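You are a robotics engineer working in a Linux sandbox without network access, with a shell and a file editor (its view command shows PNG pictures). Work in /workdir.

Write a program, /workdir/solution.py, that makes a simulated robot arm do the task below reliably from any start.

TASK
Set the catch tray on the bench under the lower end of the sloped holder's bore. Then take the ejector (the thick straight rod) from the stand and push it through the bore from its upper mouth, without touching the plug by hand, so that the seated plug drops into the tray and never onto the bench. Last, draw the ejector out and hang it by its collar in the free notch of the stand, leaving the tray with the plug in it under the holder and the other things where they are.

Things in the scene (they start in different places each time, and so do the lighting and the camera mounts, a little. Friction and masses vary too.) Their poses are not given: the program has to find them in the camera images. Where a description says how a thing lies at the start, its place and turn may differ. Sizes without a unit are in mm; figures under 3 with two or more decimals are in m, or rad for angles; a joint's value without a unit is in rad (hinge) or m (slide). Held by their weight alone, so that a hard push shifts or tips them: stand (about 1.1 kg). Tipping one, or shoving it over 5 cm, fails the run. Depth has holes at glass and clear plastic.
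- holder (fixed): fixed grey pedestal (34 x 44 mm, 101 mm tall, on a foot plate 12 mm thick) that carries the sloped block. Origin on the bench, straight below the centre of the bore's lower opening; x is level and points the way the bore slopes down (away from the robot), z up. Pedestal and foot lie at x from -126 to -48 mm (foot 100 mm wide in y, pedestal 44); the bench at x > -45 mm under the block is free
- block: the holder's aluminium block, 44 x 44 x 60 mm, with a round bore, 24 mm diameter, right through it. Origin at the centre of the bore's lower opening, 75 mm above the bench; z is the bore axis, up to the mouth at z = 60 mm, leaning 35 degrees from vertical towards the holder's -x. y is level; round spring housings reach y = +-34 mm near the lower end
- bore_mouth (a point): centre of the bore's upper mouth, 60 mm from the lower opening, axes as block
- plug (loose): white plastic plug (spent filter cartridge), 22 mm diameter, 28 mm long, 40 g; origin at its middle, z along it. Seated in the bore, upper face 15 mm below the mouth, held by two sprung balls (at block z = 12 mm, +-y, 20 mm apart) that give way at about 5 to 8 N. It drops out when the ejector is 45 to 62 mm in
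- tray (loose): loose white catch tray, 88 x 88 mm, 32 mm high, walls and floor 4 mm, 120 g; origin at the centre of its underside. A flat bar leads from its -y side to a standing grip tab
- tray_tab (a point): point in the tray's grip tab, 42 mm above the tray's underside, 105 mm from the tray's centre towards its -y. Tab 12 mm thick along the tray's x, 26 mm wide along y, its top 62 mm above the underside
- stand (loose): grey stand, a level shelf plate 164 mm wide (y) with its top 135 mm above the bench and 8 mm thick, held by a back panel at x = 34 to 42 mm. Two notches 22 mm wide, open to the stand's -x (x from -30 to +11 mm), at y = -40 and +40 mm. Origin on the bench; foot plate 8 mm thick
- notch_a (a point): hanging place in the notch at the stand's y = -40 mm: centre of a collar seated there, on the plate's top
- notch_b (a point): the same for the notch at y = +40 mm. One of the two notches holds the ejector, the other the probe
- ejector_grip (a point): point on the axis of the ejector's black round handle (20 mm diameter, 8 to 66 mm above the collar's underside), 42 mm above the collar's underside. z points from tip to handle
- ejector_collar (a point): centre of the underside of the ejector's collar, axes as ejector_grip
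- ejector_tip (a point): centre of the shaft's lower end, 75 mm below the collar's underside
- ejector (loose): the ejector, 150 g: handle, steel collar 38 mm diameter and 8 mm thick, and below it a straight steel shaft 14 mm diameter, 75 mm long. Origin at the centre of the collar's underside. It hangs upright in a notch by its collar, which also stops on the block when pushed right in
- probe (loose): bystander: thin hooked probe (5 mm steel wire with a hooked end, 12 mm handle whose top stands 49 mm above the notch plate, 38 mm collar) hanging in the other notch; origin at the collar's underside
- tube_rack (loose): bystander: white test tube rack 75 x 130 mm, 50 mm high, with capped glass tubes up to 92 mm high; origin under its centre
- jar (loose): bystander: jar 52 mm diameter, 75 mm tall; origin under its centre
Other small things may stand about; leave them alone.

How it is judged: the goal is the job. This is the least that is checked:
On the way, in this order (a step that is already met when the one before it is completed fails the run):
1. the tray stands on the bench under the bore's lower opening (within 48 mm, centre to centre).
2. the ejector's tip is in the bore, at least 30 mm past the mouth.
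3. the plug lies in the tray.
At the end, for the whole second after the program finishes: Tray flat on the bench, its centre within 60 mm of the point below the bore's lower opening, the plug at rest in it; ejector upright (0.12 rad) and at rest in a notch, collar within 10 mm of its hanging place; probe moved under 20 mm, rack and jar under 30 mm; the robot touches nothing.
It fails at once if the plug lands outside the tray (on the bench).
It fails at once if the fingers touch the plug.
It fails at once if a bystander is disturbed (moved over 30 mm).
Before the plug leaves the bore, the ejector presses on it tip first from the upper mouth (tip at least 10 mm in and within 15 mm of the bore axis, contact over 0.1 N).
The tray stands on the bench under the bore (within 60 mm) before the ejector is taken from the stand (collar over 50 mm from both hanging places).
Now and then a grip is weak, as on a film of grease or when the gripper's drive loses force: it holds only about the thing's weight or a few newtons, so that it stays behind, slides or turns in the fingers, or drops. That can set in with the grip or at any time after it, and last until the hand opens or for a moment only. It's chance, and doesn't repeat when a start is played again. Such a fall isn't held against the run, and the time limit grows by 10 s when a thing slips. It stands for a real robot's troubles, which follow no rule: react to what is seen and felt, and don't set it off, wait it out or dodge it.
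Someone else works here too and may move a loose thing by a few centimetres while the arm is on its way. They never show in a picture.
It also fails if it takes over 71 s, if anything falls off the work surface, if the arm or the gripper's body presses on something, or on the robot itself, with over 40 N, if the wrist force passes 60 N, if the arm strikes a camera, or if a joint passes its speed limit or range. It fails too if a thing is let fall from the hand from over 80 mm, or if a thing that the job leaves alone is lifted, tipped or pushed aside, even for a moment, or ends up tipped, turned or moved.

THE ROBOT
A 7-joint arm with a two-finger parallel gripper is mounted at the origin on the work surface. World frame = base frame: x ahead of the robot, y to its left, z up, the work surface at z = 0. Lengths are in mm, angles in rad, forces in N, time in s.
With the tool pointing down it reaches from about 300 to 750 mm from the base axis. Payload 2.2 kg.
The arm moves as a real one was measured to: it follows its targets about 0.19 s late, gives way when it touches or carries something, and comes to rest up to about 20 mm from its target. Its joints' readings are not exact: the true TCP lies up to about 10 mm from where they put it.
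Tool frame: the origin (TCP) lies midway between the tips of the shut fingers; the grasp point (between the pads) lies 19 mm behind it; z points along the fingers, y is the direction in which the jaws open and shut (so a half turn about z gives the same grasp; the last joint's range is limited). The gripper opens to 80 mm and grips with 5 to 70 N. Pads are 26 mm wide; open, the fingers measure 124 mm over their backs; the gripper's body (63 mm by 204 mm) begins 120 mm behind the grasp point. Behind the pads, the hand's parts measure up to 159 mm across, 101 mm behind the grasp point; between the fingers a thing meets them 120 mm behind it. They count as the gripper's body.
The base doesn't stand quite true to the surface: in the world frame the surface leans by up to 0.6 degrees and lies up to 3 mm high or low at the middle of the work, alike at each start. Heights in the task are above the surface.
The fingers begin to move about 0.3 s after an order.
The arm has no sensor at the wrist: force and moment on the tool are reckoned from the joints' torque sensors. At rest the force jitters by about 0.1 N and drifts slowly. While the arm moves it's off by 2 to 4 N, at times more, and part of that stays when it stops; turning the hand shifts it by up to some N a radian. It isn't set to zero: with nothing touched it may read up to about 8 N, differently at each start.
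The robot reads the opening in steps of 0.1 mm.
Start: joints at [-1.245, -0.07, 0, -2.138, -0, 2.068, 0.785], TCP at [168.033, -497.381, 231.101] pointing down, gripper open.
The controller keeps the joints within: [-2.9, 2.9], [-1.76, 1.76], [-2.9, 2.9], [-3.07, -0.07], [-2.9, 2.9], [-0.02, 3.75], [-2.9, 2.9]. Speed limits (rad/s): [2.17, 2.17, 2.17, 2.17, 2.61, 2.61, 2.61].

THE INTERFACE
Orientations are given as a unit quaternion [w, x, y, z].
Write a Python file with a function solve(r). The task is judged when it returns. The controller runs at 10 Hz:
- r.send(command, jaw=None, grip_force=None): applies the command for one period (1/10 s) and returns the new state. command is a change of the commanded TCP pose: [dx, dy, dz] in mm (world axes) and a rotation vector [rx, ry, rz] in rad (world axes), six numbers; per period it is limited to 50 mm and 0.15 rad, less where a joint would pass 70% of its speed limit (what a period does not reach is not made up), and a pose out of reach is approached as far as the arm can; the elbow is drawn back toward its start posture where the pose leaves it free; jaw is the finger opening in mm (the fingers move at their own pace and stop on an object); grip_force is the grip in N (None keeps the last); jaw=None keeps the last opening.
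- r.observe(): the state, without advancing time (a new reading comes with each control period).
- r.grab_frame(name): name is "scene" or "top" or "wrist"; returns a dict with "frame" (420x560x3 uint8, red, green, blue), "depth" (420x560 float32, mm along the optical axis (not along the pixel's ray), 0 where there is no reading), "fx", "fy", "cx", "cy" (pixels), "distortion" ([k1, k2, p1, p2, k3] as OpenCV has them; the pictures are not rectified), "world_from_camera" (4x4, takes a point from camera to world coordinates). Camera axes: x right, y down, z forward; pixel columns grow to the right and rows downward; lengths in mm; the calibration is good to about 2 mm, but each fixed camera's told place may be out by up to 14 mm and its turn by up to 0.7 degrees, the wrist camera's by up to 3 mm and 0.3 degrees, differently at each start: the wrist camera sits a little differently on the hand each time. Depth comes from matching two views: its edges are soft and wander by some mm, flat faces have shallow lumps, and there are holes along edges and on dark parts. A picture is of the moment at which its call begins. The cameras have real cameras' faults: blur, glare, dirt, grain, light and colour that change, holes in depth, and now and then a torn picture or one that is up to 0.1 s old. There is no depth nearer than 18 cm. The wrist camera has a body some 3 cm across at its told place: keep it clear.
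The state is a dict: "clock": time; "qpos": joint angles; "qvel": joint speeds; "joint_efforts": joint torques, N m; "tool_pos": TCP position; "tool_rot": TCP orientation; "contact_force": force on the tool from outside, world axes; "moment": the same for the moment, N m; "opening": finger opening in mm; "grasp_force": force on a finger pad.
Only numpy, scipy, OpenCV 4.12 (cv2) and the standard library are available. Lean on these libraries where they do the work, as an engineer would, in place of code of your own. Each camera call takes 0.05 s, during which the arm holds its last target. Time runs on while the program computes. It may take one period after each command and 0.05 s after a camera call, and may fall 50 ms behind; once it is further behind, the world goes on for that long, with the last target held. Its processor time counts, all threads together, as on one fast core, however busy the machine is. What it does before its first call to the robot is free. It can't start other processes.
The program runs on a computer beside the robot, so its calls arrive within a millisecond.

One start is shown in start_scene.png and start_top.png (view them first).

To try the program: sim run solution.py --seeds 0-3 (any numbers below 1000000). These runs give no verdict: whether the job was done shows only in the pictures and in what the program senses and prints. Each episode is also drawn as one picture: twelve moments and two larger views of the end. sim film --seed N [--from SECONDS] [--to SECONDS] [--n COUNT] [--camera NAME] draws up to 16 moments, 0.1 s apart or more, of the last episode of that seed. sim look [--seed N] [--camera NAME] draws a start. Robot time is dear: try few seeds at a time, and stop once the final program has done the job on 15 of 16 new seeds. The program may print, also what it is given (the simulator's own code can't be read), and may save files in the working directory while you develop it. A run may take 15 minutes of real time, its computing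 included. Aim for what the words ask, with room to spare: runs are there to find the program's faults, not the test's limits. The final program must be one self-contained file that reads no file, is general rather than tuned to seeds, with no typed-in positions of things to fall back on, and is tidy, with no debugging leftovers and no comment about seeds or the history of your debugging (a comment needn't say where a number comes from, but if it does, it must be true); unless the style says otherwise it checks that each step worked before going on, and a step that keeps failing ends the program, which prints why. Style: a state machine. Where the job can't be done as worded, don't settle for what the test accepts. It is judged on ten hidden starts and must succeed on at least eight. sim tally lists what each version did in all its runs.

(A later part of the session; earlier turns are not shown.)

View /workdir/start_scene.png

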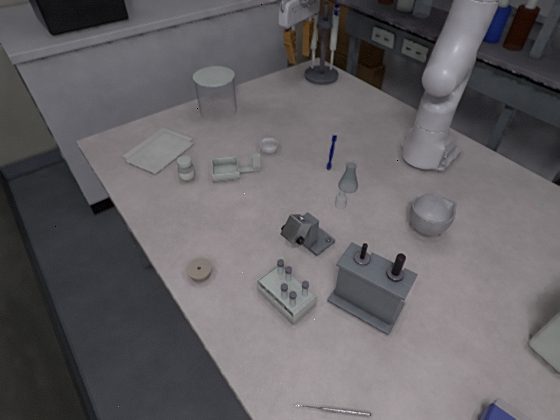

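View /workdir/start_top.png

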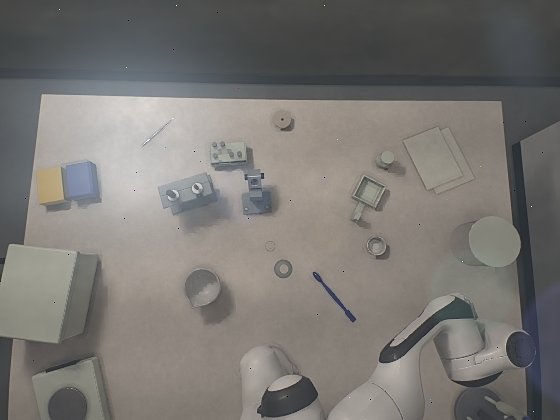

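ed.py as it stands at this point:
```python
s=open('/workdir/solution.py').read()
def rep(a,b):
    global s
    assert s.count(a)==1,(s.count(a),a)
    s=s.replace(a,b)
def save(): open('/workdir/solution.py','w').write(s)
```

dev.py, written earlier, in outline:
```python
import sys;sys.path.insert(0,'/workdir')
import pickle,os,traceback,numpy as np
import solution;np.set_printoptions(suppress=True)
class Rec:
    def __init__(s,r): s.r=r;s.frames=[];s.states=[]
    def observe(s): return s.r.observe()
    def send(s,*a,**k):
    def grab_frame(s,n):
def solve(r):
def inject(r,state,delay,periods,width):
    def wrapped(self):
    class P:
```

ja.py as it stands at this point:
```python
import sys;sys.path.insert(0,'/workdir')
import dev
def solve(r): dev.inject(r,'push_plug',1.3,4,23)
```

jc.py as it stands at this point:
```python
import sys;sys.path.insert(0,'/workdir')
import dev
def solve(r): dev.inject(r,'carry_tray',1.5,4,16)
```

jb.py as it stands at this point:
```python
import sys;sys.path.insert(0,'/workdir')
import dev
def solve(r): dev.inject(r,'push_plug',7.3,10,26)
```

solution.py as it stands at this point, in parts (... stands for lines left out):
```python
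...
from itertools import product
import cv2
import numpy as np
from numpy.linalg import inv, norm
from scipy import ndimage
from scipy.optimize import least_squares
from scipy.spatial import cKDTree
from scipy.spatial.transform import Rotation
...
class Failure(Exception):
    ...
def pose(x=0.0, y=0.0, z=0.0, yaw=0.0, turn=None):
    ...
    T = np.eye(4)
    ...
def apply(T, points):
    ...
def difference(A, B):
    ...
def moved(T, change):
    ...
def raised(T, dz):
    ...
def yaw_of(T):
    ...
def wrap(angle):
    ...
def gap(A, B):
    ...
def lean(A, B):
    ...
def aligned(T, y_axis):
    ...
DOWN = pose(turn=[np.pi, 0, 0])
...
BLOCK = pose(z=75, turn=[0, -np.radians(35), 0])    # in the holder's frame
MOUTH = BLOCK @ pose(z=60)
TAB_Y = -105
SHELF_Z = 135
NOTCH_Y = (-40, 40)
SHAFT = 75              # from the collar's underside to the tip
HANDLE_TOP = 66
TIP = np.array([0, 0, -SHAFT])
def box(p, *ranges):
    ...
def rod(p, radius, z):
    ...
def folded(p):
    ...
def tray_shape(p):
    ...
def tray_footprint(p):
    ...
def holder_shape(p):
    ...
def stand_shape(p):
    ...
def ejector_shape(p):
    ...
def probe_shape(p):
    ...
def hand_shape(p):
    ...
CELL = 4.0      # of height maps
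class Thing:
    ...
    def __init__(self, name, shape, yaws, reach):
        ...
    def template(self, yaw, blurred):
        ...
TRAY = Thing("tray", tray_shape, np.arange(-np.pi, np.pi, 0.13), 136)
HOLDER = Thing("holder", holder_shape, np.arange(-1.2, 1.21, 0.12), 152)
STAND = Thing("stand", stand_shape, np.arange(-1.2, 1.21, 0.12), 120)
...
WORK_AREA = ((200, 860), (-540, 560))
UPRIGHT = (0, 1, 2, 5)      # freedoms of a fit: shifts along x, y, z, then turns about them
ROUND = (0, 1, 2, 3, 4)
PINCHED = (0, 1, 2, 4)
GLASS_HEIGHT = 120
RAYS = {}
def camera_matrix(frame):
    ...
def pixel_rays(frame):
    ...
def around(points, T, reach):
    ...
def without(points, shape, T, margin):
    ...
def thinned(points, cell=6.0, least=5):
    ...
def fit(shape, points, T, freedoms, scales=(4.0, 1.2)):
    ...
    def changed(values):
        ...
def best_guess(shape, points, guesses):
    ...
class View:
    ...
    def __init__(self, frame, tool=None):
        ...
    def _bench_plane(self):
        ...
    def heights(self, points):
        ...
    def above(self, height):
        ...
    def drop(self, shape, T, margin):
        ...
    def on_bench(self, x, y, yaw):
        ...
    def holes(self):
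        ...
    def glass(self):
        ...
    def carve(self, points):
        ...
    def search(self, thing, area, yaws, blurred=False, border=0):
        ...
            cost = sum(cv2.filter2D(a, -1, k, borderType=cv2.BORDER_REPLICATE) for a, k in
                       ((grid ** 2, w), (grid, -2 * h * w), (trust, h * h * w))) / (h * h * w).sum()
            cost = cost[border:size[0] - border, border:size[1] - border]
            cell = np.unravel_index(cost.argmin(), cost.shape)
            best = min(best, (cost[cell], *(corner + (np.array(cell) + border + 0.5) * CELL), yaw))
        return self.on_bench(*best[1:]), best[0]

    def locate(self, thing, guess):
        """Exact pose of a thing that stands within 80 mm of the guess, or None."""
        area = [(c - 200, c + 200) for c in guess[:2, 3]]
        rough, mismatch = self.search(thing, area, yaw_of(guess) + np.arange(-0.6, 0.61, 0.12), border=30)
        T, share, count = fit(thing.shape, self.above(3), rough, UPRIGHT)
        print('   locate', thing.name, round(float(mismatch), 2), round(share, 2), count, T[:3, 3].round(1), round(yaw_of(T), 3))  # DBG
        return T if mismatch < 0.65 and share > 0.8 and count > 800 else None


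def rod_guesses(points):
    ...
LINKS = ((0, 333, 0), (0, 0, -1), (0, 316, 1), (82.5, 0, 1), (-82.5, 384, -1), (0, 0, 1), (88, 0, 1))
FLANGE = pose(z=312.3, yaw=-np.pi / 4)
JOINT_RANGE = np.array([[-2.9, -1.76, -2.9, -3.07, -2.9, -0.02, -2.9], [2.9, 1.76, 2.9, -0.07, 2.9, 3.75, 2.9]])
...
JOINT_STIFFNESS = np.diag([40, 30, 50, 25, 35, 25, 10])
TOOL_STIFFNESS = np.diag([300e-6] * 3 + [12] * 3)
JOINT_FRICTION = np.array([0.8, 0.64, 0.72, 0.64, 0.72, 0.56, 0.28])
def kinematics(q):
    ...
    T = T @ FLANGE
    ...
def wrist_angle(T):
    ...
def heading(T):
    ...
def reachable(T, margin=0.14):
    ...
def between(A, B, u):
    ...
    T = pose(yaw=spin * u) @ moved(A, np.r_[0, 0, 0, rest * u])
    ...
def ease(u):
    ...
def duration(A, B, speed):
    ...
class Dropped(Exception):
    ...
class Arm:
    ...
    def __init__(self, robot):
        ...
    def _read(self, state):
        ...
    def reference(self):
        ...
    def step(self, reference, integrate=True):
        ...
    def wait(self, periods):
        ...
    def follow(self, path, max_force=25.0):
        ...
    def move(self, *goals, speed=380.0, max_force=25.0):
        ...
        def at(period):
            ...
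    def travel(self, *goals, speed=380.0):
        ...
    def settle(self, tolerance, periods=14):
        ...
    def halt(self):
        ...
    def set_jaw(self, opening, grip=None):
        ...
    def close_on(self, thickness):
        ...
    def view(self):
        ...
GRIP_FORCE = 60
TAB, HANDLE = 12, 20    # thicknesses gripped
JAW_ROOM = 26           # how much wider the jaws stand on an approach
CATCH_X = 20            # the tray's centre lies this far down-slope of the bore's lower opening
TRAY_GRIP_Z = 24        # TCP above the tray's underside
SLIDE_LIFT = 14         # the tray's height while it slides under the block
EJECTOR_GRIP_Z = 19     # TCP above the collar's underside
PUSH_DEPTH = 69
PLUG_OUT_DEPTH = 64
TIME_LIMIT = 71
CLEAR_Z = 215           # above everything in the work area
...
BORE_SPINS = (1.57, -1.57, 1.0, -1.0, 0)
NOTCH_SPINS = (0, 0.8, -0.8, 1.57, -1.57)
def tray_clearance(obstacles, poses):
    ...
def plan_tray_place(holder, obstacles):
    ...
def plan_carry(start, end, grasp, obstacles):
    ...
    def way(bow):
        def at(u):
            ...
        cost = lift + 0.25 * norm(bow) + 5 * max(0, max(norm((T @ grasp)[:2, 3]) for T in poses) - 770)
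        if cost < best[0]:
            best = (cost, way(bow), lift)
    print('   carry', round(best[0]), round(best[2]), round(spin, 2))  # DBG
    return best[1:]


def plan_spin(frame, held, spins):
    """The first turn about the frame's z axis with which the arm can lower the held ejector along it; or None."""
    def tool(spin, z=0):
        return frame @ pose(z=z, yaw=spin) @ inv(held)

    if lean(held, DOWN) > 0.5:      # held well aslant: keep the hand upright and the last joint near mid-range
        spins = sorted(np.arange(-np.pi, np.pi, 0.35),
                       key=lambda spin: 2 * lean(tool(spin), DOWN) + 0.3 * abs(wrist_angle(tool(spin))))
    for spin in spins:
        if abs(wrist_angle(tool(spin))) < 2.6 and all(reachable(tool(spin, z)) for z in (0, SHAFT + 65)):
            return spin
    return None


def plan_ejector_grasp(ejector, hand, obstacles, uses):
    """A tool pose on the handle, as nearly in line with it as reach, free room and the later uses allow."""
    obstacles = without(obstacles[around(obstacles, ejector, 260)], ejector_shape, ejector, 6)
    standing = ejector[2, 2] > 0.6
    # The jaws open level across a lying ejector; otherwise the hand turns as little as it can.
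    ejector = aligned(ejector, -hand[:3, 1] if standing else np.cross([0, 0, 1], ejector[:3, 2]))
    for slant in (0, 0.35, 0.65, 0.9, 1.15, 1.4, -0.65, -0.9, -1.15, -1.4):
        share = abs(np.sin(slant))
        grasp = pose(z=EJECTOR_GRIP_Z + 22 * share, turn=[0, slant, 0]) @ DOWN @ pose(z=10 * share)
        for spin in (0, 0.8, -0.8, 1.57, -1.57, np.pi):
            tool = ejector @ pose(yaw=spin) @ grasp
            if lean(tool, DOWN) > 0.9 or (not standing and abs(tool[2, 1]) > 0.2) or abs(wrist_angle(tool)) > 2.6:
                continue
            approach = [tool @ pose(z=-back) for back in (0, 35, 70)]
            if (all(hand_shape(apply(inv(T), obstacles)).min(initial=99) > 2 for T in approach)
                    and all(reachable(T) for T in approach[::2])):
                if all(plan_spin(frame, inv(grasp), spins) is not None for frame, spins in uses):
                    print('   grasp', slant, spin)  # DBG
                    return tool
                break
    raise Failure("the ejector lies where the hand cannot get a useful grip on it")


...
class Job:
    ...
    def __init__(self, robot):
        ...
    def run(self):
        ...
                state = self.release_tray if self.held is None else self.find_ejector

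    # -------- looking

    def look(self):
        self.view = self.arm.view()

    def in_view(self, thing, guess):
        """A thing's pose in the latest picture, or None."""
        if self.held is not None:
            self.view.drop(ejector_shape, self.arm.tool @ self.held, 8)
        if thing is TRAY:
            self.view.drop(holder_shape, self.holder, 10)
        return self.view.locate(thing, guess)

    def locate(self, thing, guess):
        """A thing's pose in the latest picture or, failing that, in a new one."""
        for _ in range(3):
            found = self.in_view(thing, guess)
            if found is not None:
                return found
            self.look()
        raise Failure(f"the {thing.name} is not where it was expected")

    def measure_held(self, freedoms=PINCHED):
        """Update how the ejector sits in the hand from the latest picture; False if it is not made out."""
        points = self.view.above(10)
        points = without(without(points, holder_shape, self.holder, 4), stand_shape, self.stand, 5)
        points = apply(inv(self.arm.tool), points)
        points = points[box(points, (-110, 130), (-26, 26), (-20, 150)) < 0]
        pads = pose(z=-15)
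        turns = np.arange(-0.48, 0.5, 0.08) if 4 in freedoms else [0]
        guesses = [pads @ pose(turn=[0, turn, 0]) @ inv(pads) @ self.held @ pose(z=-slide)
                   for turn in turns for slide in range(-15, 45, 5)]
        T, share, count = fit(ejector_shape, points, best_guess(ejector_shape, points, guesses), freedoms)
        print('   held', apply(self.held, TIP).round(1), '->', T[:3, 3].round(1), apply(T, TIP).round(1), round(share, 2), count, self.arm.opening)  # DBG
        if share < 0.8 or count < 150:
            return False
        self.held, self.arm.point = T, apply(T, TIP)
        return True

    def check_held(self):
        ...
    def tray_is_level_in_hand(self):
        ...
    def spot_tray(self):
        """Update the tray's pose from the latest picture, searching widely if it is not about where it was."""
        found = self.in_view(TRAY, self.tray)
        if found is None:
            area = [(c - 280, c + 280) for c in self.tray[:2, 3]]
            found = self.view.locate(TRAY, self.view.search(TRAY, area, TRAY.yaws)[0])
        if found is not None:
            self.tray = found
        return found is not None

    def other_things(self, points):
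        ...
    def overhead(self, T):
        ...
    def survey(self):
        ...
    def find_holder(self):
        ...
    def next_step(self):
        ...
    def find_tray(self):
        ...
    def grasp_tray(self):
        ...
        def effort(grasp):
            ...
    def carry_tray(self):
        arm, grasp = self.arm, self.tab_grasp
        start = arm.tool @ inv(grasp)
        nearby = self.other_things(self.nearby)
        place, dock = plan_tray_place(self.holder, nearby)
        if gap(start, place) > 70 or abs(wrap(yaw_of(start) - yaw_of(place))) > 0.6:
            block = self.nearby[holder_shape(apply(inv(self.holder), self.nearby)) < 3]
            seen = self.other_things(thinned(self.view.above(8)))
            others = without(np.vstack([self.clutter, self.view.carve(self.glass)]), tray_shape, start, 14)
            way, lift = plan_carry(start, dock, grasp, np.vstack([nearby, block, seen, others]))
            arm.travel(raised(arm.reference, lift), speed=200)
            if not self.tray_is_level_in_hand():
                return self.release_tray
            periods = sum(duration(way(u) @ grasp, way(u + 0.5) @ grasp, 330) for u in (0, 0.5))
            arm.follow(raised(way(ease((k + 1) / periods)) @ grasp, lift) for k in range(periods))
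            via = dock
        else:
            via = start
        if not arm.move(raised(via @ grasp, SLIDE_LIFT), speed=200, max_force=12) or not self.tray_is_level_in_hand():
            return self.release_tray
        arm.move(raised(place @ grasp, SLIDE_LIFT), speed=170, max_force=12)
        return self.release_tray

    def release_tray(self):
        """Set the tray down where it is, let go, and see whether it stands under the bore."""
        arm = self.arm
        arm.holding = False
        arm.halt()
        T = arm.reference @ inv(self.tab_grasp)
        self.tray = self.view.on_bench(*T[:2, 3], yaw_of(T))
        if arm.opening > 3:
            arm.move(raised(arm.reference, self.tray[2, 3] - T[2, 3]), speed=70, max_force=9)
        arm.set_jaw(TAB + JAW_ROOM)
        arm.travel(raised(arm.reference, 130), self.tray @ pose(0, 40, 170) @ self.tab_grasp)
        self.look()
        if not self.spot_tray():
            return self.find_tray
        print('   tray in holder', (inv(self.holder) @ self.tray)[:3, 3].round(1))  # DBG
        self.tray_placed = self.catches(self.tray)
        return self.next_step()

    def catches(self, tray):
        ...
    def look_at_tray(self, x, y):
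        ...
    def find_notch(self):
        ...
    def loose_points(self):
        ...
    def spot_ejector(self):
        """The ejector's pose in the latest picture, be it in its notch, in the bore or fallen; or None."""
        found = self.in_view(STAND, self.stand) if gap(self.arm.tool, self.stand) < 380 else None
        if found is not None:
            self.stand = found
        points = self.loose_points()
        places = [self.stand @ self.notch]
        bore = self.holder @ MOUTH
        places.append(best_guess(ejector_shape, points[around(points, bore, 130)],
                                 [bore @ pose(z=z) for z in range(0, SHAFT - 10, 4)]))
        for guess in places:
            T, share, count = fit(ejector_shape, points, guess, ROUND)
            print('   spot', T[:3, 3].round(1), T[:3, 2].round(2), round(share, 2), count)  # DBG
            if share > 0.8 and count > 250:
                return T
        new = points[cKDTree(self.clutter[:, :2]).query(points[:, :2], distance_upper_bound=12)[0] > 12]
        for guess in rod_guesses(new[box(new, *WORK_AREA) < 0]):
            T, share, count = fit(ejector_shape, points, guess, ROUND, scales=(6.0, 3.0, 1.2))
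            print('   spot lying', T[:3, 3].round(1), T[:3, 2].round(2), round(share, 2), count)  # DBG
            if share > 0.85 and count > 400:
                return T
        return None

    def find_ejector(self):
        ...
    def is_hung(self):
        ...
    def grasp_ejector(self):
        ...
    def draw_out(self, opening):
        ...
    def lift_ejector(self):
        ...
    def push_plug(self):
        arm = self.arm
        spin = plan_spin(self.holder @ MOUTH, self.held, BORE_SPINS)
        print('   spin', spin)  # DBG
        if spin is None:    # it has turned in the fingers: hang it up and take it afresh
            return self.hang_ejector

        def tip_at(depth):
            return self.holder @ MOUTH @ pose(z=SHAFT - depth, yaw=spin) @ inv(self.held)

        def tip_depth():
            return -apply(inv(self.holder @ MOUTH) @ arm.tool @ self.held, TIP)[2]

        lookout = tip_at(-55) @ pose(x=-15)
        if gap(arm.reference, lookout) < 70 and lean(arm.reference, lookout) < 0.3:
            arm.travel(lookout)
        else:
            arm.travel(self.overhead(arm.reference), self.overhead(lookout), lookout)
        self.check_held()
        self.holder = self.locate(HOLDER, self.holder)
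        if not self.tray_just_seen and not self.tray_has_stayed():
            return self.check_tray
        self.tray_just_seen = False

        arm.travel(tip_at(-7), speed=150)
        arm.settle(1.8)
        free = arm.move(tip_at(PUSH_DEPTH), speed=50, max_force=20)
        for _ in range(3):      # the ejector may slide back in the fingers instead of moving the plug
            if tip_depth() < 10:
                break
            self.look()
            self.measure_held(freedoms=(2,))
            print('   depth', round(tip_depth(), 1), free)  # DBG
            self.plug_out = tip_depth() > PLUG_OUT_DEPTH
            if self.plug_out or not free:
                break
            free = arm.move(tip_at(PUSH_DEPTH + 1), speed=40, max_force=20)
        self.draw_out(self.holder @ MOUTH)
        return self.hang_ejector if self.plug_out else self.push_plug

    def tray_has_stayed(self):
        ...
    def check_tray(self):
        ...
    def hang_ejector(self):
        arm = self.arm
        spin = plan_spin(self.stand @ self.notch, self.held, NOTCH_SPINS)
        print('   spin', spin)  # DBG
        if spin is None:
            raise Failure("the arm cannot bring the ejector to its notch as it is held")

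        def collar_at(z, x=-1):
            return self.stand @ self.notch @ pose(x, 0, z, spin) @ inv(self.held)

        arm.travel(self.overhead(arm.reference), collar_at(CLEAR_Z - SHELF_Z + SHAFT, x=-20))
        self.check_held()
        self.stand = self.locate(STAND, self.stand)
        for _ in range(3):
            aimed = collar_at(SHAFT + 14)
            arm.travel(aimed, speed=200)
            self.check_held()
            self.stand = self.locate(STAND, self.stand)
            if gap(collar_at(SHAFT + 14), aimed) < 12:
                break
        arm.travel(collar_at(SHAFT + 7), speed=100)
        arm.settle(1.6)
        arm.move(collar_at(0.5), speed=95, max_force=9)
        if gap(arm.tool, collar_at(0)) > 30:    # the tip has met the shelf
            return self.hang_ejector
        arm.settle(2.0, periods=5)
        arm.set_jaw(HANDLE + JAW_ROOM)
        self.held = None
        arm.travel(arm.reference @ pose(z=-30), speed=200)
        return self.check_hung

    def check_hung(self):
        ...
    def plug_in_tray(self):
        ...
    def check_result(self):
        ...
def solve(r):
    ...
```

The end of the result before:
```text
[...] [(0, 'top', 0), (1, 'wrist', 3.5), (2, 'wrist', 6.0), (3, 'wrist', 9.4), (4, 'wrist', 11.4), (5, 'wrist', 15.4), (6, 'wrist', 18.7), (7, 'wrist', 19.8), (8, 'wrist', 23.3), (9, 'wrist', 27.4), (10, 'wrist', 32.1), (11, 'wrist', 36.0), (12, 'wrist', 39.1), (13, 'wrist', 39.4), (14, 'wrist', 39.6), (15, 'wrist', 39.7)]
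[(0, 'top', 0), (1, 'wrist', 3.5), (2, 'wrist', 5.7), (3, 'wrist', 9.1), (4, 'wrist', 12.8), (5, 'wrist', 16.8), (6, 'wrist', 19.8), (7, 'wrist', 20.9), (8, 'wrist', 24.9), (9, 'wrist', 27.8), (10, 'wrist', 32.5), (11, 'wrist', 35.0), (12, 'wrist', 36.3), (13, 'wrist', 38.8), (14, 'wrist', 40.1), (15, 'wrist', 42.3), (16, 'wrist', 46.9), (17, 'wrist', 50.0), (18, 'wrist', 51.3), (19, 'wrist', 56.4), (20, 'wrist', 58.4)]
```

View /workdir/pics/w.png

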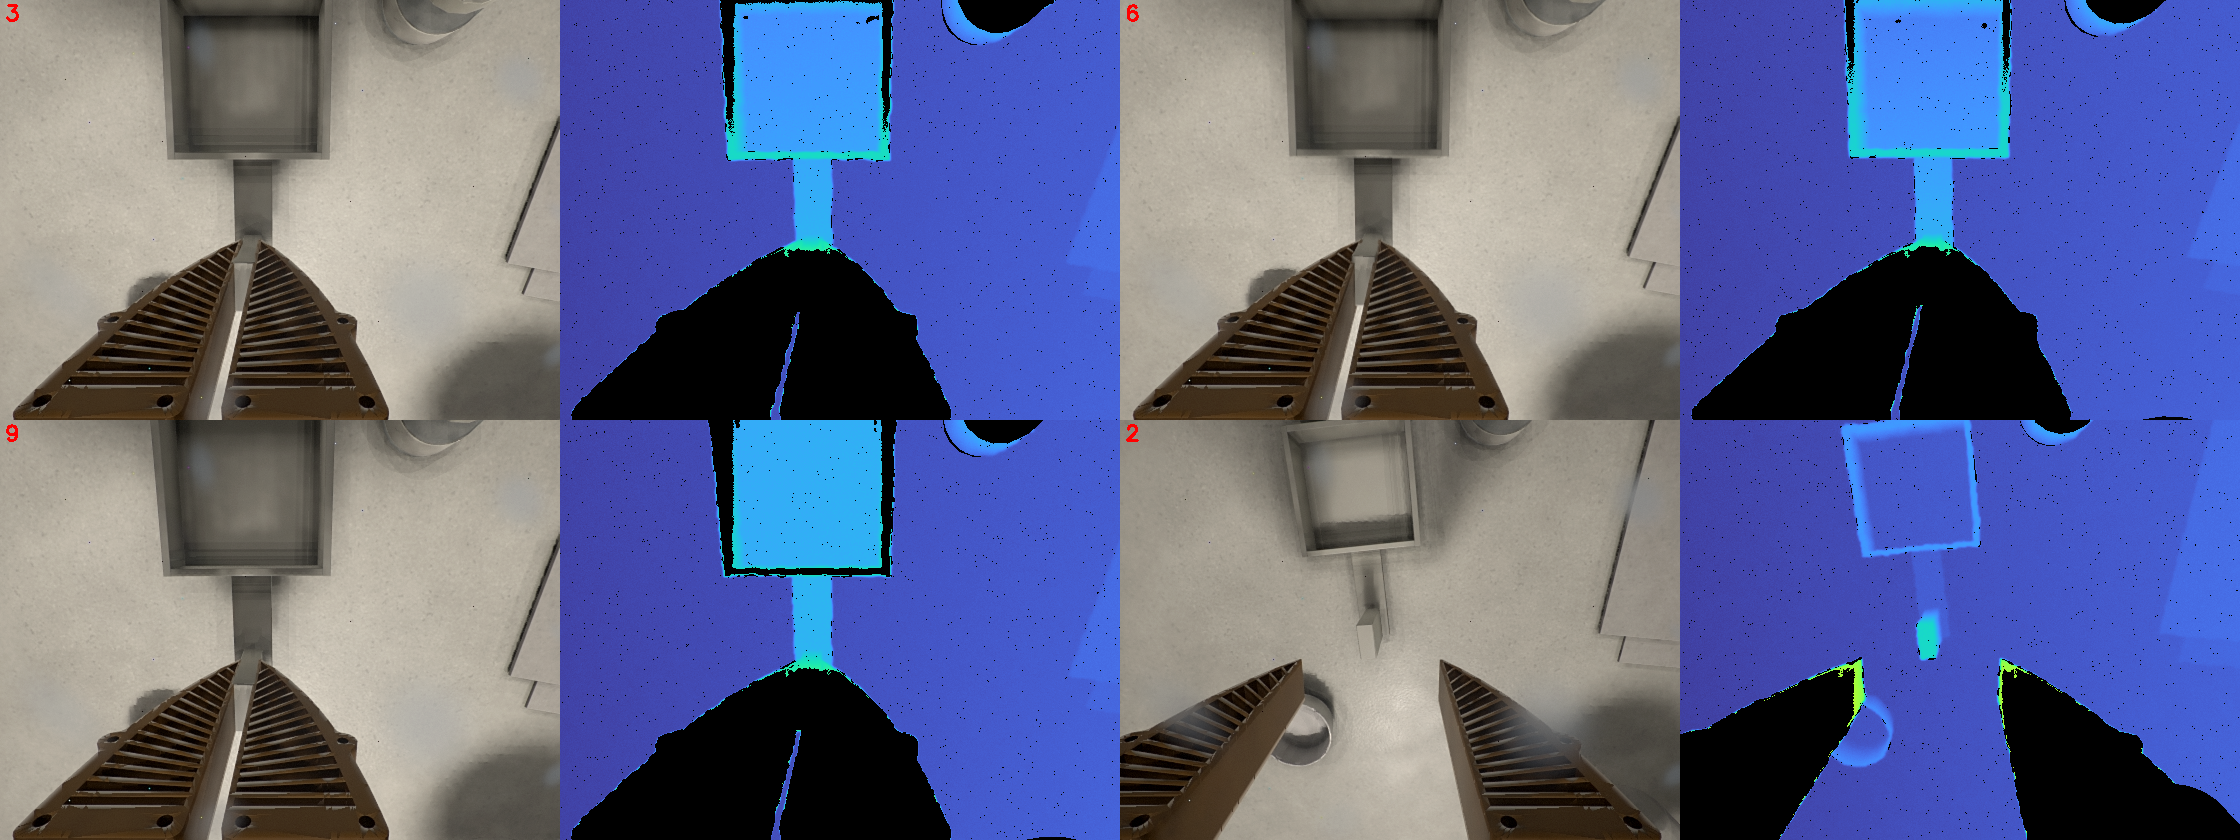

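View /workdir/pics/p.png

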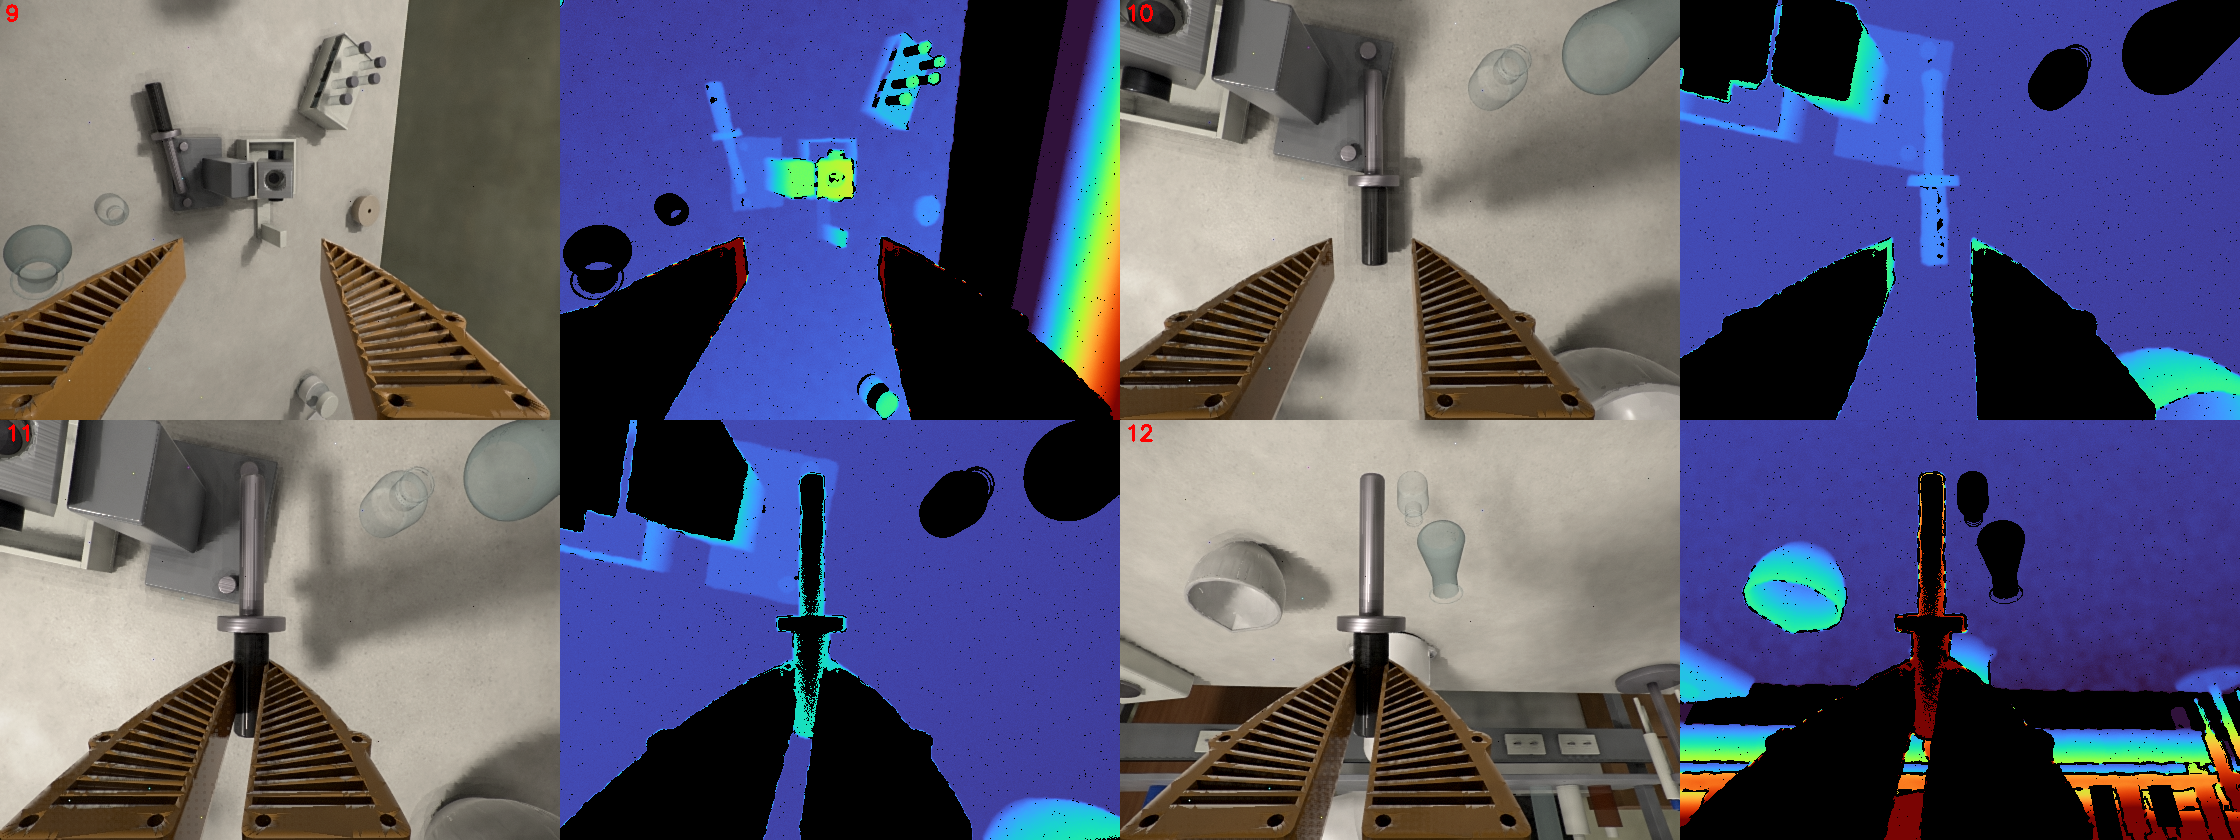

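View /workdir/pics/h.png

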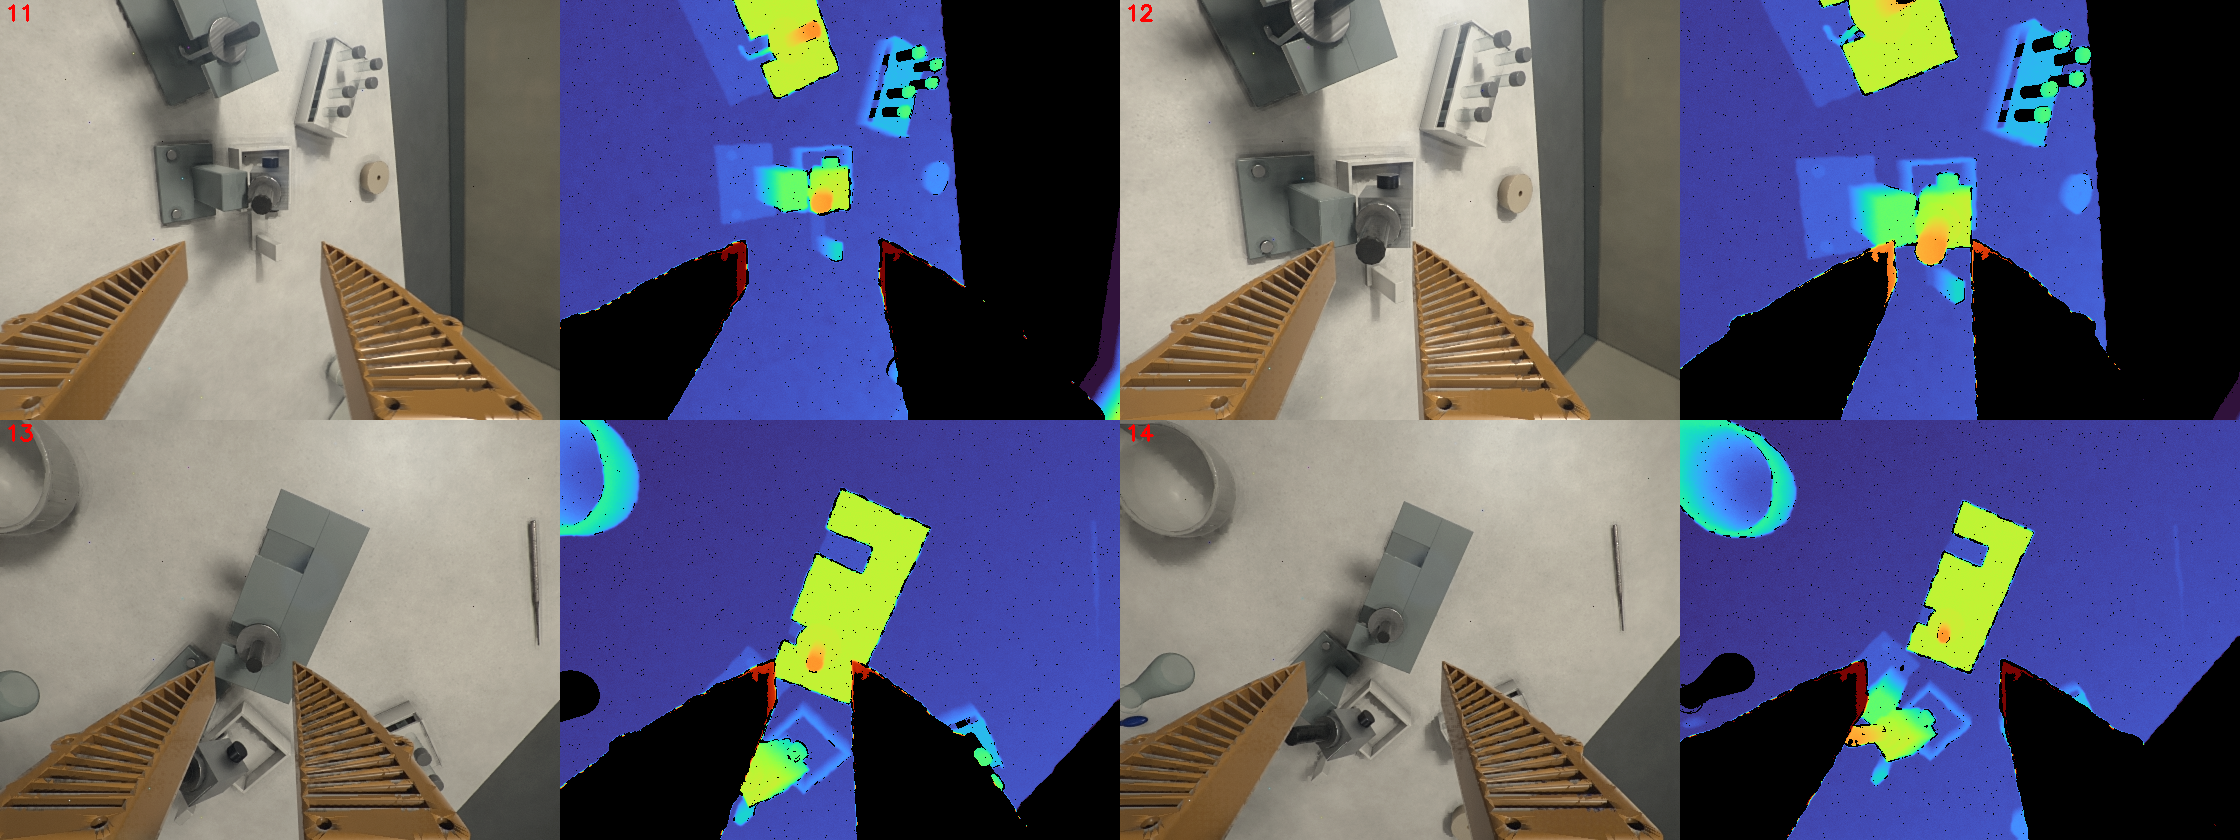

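```bash
cd /workdir; python3 - <<'E'
from ed import *
import ed
def span(a,b,new):
    i=ed.s.index(a);j=ed.s.index(b,i);ed.s=ed.s[:i]+new+ed.s[j:]
rep("(0, 0.35, 0.65, 0.9, 1.15, 1.4, -0.65, -0.9, -1.15, -1.4)","(0, 0.35, 0.65, 0.85, 1.05, -0.65, -0.85, -1.05)")
rep("def locate(self, thing, guess):\n        \"\"\"Exact","def locate(self, thing, guess, worst=0.65):\n        \"\"\"Exact")
rep("mismatch < 0.65 and share","mismatch < worst and share")
rep("def in_view(self, thing, guess):","def in_view(self, thing, guess, worst=0.65):")
rep("return self.view.locate(thing, guess)","return self.view.locate(thing, guess, worst)")
rep("""failing that, in a new one.\"\"\"""","""failing that, in new ones from a little further back.\"\"\"""")
rep("""                return found
            self.look()
""","""                return found
            self.arm.travel(self.arm.reference @ pose(-12, 8, -20))
            self.look()
""")
rep("    def measure_held(",'''    def update_stand(self):
        """Follow the stand if the latest picture shows most of it; a part could be taken for another part."""
        found = self.in_view(STAND, self.stand, worst=0.4)
        if found is not None:
            self.stand = found

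    def measure_held(''')
rep("""        found = self.in_view(STAND, self.stand) if gap(self.arm.tool, self.stand) < 380 else None
        if found is not None:
            self.stand = found
""","        self.update_stand()\n")
rep("share > 0.8 and count > 250","share > 0.88 and count > 250")
rep("""def plan_spin(""",'''def plan_lookout(tool, target):
    """The tool pose, shifted so that the wrist camera sees the target past the fingers."""
    x, _, z = apply(inv(tool), target[:3, 3])
    return tool @ pose(min(0, x - 15), 0, min(0, z - 125))


def plan_spin(''')
rep("lookout = tip_at(-55) @ pose(x=-15)","lookout = plan_lookout(tip_at(-55), self.holder @ MOUTH)")
rep("        arm.travel(tip_at(-7), speed=150)\n","        if gap(arm.reference, tip_at(-55)) > 30:\n            arm.travel(tip_at(-55))\n        arm.travel(tip_at(-7), speed=150)\n")
span("        arm.travel(self.overhead(arm.reference), collar_at(CLEAR_Z","        arm.travel(collar_at(SHAFT + 7)","""        above = self.overhead(collar_at(0))
        arm.travel(self.overhead(arm.reference), self.overhead(plan_lookout(above, self.stand @ self.notch)))
        self.check_held()
        self.stand = self.locate(STAND, self.stand)
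        for _ in range(3):
            aimed = collar_at(SHAFT + 14)
            if norm(difference(aimed, arm.reference)[:2]) > 35:
                arm.travel(raised(aimed, arm.reference[2, 3] - aimed[2, 3]))
            arm.travel(aimed, speed=200)
            self.check_held()
            self.update_stand()
            if gap(collar_at(SHAFT + 14), aimed) < 12:
                break
""")
rep("def collar_at(z, x=-1):\n            return self.stand @ self.notch @ pose(x, 0, z, spin)","def collar_at(z):\n            return self.stand @ self.notch @ pose(-1, 0, z, spin)")
rep("""            if not self.tray_is_level_in_hand():
                return self.release_tray
""","""            if not self.tray_is_level_in_hand():
                return self.regrip_tray
""")
rep("""        if not arm.move(raised(via @ grasp, SLIDE_LIFT), speed=200, max_force=12) or not self.tray_is_level_in_hand():
            return self.release_tray
""","""        if not arm.move(raised(via @ grasp, SLIDE_LIFT), speed=200, max_force=12) or not self.tray_is_level_in_hand():
            return self.regrip_tray
""")
rep("""            arm.follow(raised(way(ease((k + 1) / periods)) @ grasp, lift) for k in range(periods))
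""","""            if not arm.follow(raised(way(ease((k + 1) / periods)) @ grasp, lift) for k in range(periods)):
                return self.release_tray
""")
span("    def release_tray","        arm.travel(raised(arm.reference, 130)",'''    def set_tray_down(self):
        arm = self.arm
        arm.holding = False
        arm.halt()
        T = arm.reference @ inv(self.tab_grasp)
        self.tray = self.view.on_bench(*T[:2, 3], yaw_of(T))
        if arm.opening > 3:
            arm.move(raised(arm.reference, self.tray[2, 3] - T[2, 3]), speed=70, max_force=9)
        arm.set_jaw(TAB + JAW_ROOM)

    def regrip_tray(self):
        """The tray has sagged in the fingers: set it down where it is and grip it afresh."""
        self.set_tray_down()
        if self.arm.move(self.tray @ self.tab_grasp, speed=120, max_force=12) and self.arm.close_on(TAB):
            return self.carry_tray
        return self.release_tray

    def release_tray(self):
        """Set the tray down where it is, let go, and see whether it stands under the bore."""
        arm = self.arm
        self.set_tray_down()
''')
save()
E
mk(){ printf "import sys;sys.path.insert(0,'/workdir')\nimport dev\ndef solve(r): dev.inject(r,'$2',$3,$4,$5)\n" > $1.py; }
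mk jc carry_tray 1.2 1 14
sim run ja.py --seeds 3-3 > a.txt; sim run jb.py --seeds 2-2 > b.txt;  sim run jc.py --seeds 9-9 > c.txt; cat a.txt b.txt c.txt | grep -v "locate stand\|tops\|settle"
```

```text
seed 3: ran (58.08 s, 1.43 s of it while the program computed)
  peaks (forces smoothed over 0.04 s; joint_speed as a share of its limit): {'wrist_N': 7.49, 'joint_speed': 0.71}; upsets: ['tray was moved 25 mm at 1.7 s']
  printed:
      0.0 s  survey
       [([426.0, -210.0], 1.02, 0.27), ([602.0, 38.0], 0.12, 0.06), ([562.0, 378.0], 0.24, 0.2)]
      0.0 s  find_holder
       locate holder 0.12 0.96 6562 [606.4  39.1   1.7] 0.072
       glass 2474
      3.5 s  grasp_tray
       locate tray 0.26 1.0 10783 [ 412.4 -191.5    1.2] 1.094
       closed 9.792 60.0
      8.3 s  carry_tray
       place 0.0 55.1 [20. -0.] -0.0
       carry 38 38 -1.02
       floor 309 4.2
       floor 323 4.1
     12.3 s  release_tray
       locate tray 0.35 0.99 4936 [627.6  39.3   1.9] 0.076
       tray in holder [21.2 -1.3 -0.1]
     15.4 s  find_notch
     18.6 s  grasp_ejector
       grasp 0 0
       spot [574.9 344.1 134.1] [-0.01  0.01  1.  ] 1.0 1876
       closed 16.830000000000002 60.0
     22.1 s  lift_ejector
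       held [-1.2 -1.7 94.5] -> [-1.7 -0.8 19.3] [-1.7 -1.1 94.3] 0.98 1005 16.830000000000002
     23.3 s  push_plug
       spin 1.57
    INJECTED 24.9917
     25.7 s  find_ejector
       spot [576.5 344.5 134.3] [-0.02  0.01  1.  ] 0.0 0
       spot [569.   48.6 119.4] [-0.54 -0.29  0.79] 0.73 48
       spot lying [530.9 -86.   23.1] [ 0.32 -0.93  0.19] 0.97 980
     27.5 s  grasp_ejector
       grasp 0.65 3.141592653589793
       spot [576.5 344.5 134.3] [-0.02  0.01  1.  ] 0.0 0
       spot [560.2  32.2 113.9] [-0.39 -0.01  0.92] 0.94 143
       spot lying [526.4 -92.3  16.1] [ 0.32 -0.93  0.19] 0.99 3403
       closed 16.218 59.9
     32.9 s  lift_ejector
       held [64.9 -1.5 72.7] -> [17.4 -0.3 16.6] [65.5 -3.5 74.1] 0.99 3052 16.218
     33.6 s  push_plug
       spin 0.008407346410207683
       held [65.5 -3.5 74.1] -> [17.6 -0.6 16.5] [65.9 -3.7 73.8] 0.99 3096 16.218
       locate holder 0.09 0.95 8885 [608.5  44.8   1.8] 0.071
       stayed 0.94 2669 [19.9  1.4 -0.5] 8.4
       held [65.9 -3.7 73.8] -> [17.8 -0.6 16.8] [66.1 -3.7 74.1] 0.99 1919 16.218
       depth 69.4 True
       held [66.1 -3.7 74.1] -> [16.9  0.1 17.2] [64.1 -3.  75.4] 0.98 2893 16.218
     43.1 s  hang_ejector
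       spin 1.7584073464102081
       held [64.1 -3.  75.4] -> [17.3 -0.2 17.1] [64.7 -3.3 75.2] 0.99 2868 16.218
       held [64.7 -3.3 75.2] -> [17.2 -0.1 17. ] [64.6 -3.2 75. ] 0.98 2986 16.218
     52.2 s  check_hung
       spot [569.7 343.6 134.9] [-0.    0.02  1.  ] 1.0 1930
       hung [-4.1 -2.  -0.5] 0.003
     53.2 s  check_result
       locate tray 0.35 0.97 5779 [630.5  36.8   2. ] 0.081
       plug 438
       tray in holder [21.5 -9.5 -0.1]
    done
    dips [(25.1, 0)]
    rec 33407 end 56.625
seed 3 drawn, picture: /workdir/pics/film_36_3.png
1 run
seed 2: ran (57.19 s, 1.54 s of it while the program computed)
  peaks (forces smoothed over 0.04 s; joint_speed as a share of its limit): {'wrist_N': 4.4, 'joint_speed': 0.55}; upsets: ['tray was moved 19 mm at 4.9 s']
  printed:
      0.0 s  survey
       [([558.0, -290.0], 2.19, 0.39), ([606.0, 58.0], -0.24, 0.07), ([558.0, 266.0], 0.12, 0.2)]
      0.0 s  find_holder
       locate holder 0.11 0.94 6180 [603.7  47.3  -0.5] -0.231
       glass 2420
      3.5 s  grasp_tray
       locate tray 0.24 0.99 10659 [ 565.1 -317.5    2.5] 2.283
       closed 9.792 60.0
      8.0 s  carry_tray
       place 0.0 43.5 [20.  0.] 0.0
       carry 38 38 -2.51
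       floor 359 4.3
       floor 371 4.5
     13.7 s  release_tray
       locate tray 0.36 0.99 5218 [626.   40.6  -0.2] -0.236
       tray in holder [23.3 -1.3 -0.2]
     16.8 s  find_notch
     19.8 s  grasp_ejector
       grasp 0 0
       spot [544.4 295.6 132.3] [-0.02  0.01  1.  ] 1.0 1804
       closed 17.85 11.1
     24.9 s  grasp_ejector
       grasp 0 0
       spot [544.7 294.2 132.4] [-0.01  0.    1.  ] 1.0 1735
       closed 14.994 60.0
     28.0 s  lift_ejector
       held [ 0.1 -0.2 93.8] -> [-0.7 -0.3 18.8] [-0.8 -0.4 93.8] 0.98 1121 14.994
     29.2 s  push_plug
       spin 1.57
       held [-0.8 -0.4 93.8] -> [-0.5 -0.6 18.7] [-0.3 -0.7 93.7] 0.98 1118 14.994
       locate holder 0.28 0.95 8693 [603.4  52.9   1.2] -0.221
       stayed 0.96 881 [22.5 -3.5  0.4] 4.6
       held [-0.3 -0.7 93.7] -> [-0.5 -0.6 18.8] [-0.3 -0.7 93.8] 0.98 1187 14.994
       depth 70.0 True
    INJECTED 37.4333
     38.1 s  find_ejector
       spot [546.2 295.1 132.5] [-0.02  0.01  1.  ] 0.0 0
       spot [565.1  63.1 122.7] [-0.56  0.14  0.81] 0.98 717
     39.3 s  grasp_ejector
       grasp 0 0
       spot [546.2 295.1 132.5] [-0.02  0.01  1.  ] 0.0 0
       spot [564.1  62.3 122. ] [-0.57  0.14  0.81] 1.0 1875
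       closed 14.994 60.0
     43.8 s  lift_ejector
       held [-2.1  1.8 94.9] -> [-2.5 -0.3 20.4] [-4.  -0.1 95.3] 0.98 1018 14.994
     45.2 s  hang_ejector
       spin 0
       held [-4.  -0.1 95.3] -> [-2.8  0.1 20.6] [-4.2  0.3 95.5] 0.97 1041 14.994
       held [-4.2  0.3 95.5] -> [-2.9 -0.1 20.5] [-4.4  0.2 95.5] 0.98 1025 14.994
     52.8 s  check_hung
       spot [547.1 293.8 132.5] [-0.02  0.01  1.  ] 1.0 1410
       hung [-0.2 -0.2 -0.1] 0.004
     53.8 s  check_result
       locate tray 0.48 0.94 4104 [633.5  47.5   1.5] -0.234
       plug 0
       locate tray 0.47 0.97 5320 [626.   38.7   0.1] -0.24
       plug 297
       tray in holder [25.1 -9.  -1.5]
    done
    dips [(23.5, 45)]
    rec 32091 end 55.7417
seed 2 drawn, picture: /workdir/pics/film_37_2.png
1 run
seed 9: ran (58.95 s, 1.45 s of it while the program computed)
  peaks (forces smoothed over 0.04 s; joint_speed as a share of its limit): {'wrist_N': 6.74, 'joint_speed': 0.7}; upsets: ['tray was moved 22 mm at 5.7 s']
  printed:
      0.0 s  survey
       [([406.0, -314.0], -1.32, 0.31), ([662.0, 50.0], 0.24, 0.07), ([582.0, 382.0], 0.12, 0.19)]
      0.0 s  find_holder
       locate holder 0.16 0.94 6321 [657.2  33.1   1.3] 0.177
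       glass 3133
      3.9 s  grasp_tray
       locate tray 0.27 0.99 16769 [ 370.9 -336.3    3.6] -1.267
      7.1 s  grasp_tray
       locate tray 0.2 0.99 17155 [ 370.4 -335.4    3.8] -1.265
       closed 9.792 60.0
     10.5 s  carry_tray
       place 0.0 60.2 [20.  0.] -0.0
       carry 36 36 1.44
       floor 12339 3.5
    INJECTED 11.7583
     12.4 s  release_tray
       locate tray 0.29 0.99 6792 [ 395.1 -324.6    3.8] -1.151
       tray in holder [-320.9 -306.     3.5]
     15.5 s  grasp_tray
       locate tray 0.17 0.99 18129 [ 391.  -322.5    3.6] -1.152
       closed 9.792 60.0
     19.9 s  carry_tray
       place 0.0 60.2 [20.  0.] -0.0
       carry 36 36 1.33
       floor 12307 3.8
       floor 12302 3.7
     25.1 s  release_tray
       locate tray 0.35 0.99 5658 [679.4  34.8   1.9] 0.171
       tray in holder [22.2 -2.3  0.2]
     28.4 s  find_notch
     31.2 s  grasp_ejector
       grasp 0 0.8
       spot [566.3 410.2 133.4] [-0.02  0.02  1.  ] 1.0 1827
       closed 16.932 60.0
     35.1 s  lift_ejector
       held [ 2.2 -2.1 92.6] -> [ 1.5  0.6 17.6] [ 2.   0.  92.6] 0.99 1082 16.932
     36.3 s  push_plug
       spin 1.57
       held [ 2.   0.  92.6] -> [ 1.5  0.2 17.4] [ 1.9 -0.3 92.4] 0.99 1052 16.932
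       locate holder 0.26 0.95 8536 [655.6  37.7   4.4] 0.191
       stayed 0.95 799 [22.7 -5.4 -0.1] 3.5
       held [ 1.9 -0.3 92.4] -> [ 1.6  0.2 17.6] [ 1.9 -0.3 92.6] 0.96 1188 16.932
       depth 65.2 True
       held [ 1.9 -0.3 92.6] -> [ 1.3  0.5 17.3] [ 0.8 -0.  92.3] 0.99 1056 16.932
     45.7 s  hang_ejector
       spin 0
       held [ 0.8 -0.  92.3] -> [ 1.1  0.8 17.6] [ 0.9  0.3 92.6] 0.99 1039 16.932
       held [ 0.9  0.3 92.6] -> [ 1.   0.8 17.6] [ 0.8  0.2 92.6] 0.98 1051 16.932
     54.2 s  check_hung
       spot [567.9 408.4 133.6] [-0.03  0.01  1.  ] 1.0 1440
       hung [-0.8 -0.1 -0.2] 0.004
     55.2 s  check_result
       locate tray 0.39 0.97 5116 [683.7  33.5   2.7] 0.167
       plug 397
       tray in holder [26.8 -9.4 -2.4]
    done
    dips [(12.2, 0)]
    rec 32314 end 57.4833
seed 9 drawn, picture: /workdir/pics/film_38_9.png
1 run
```

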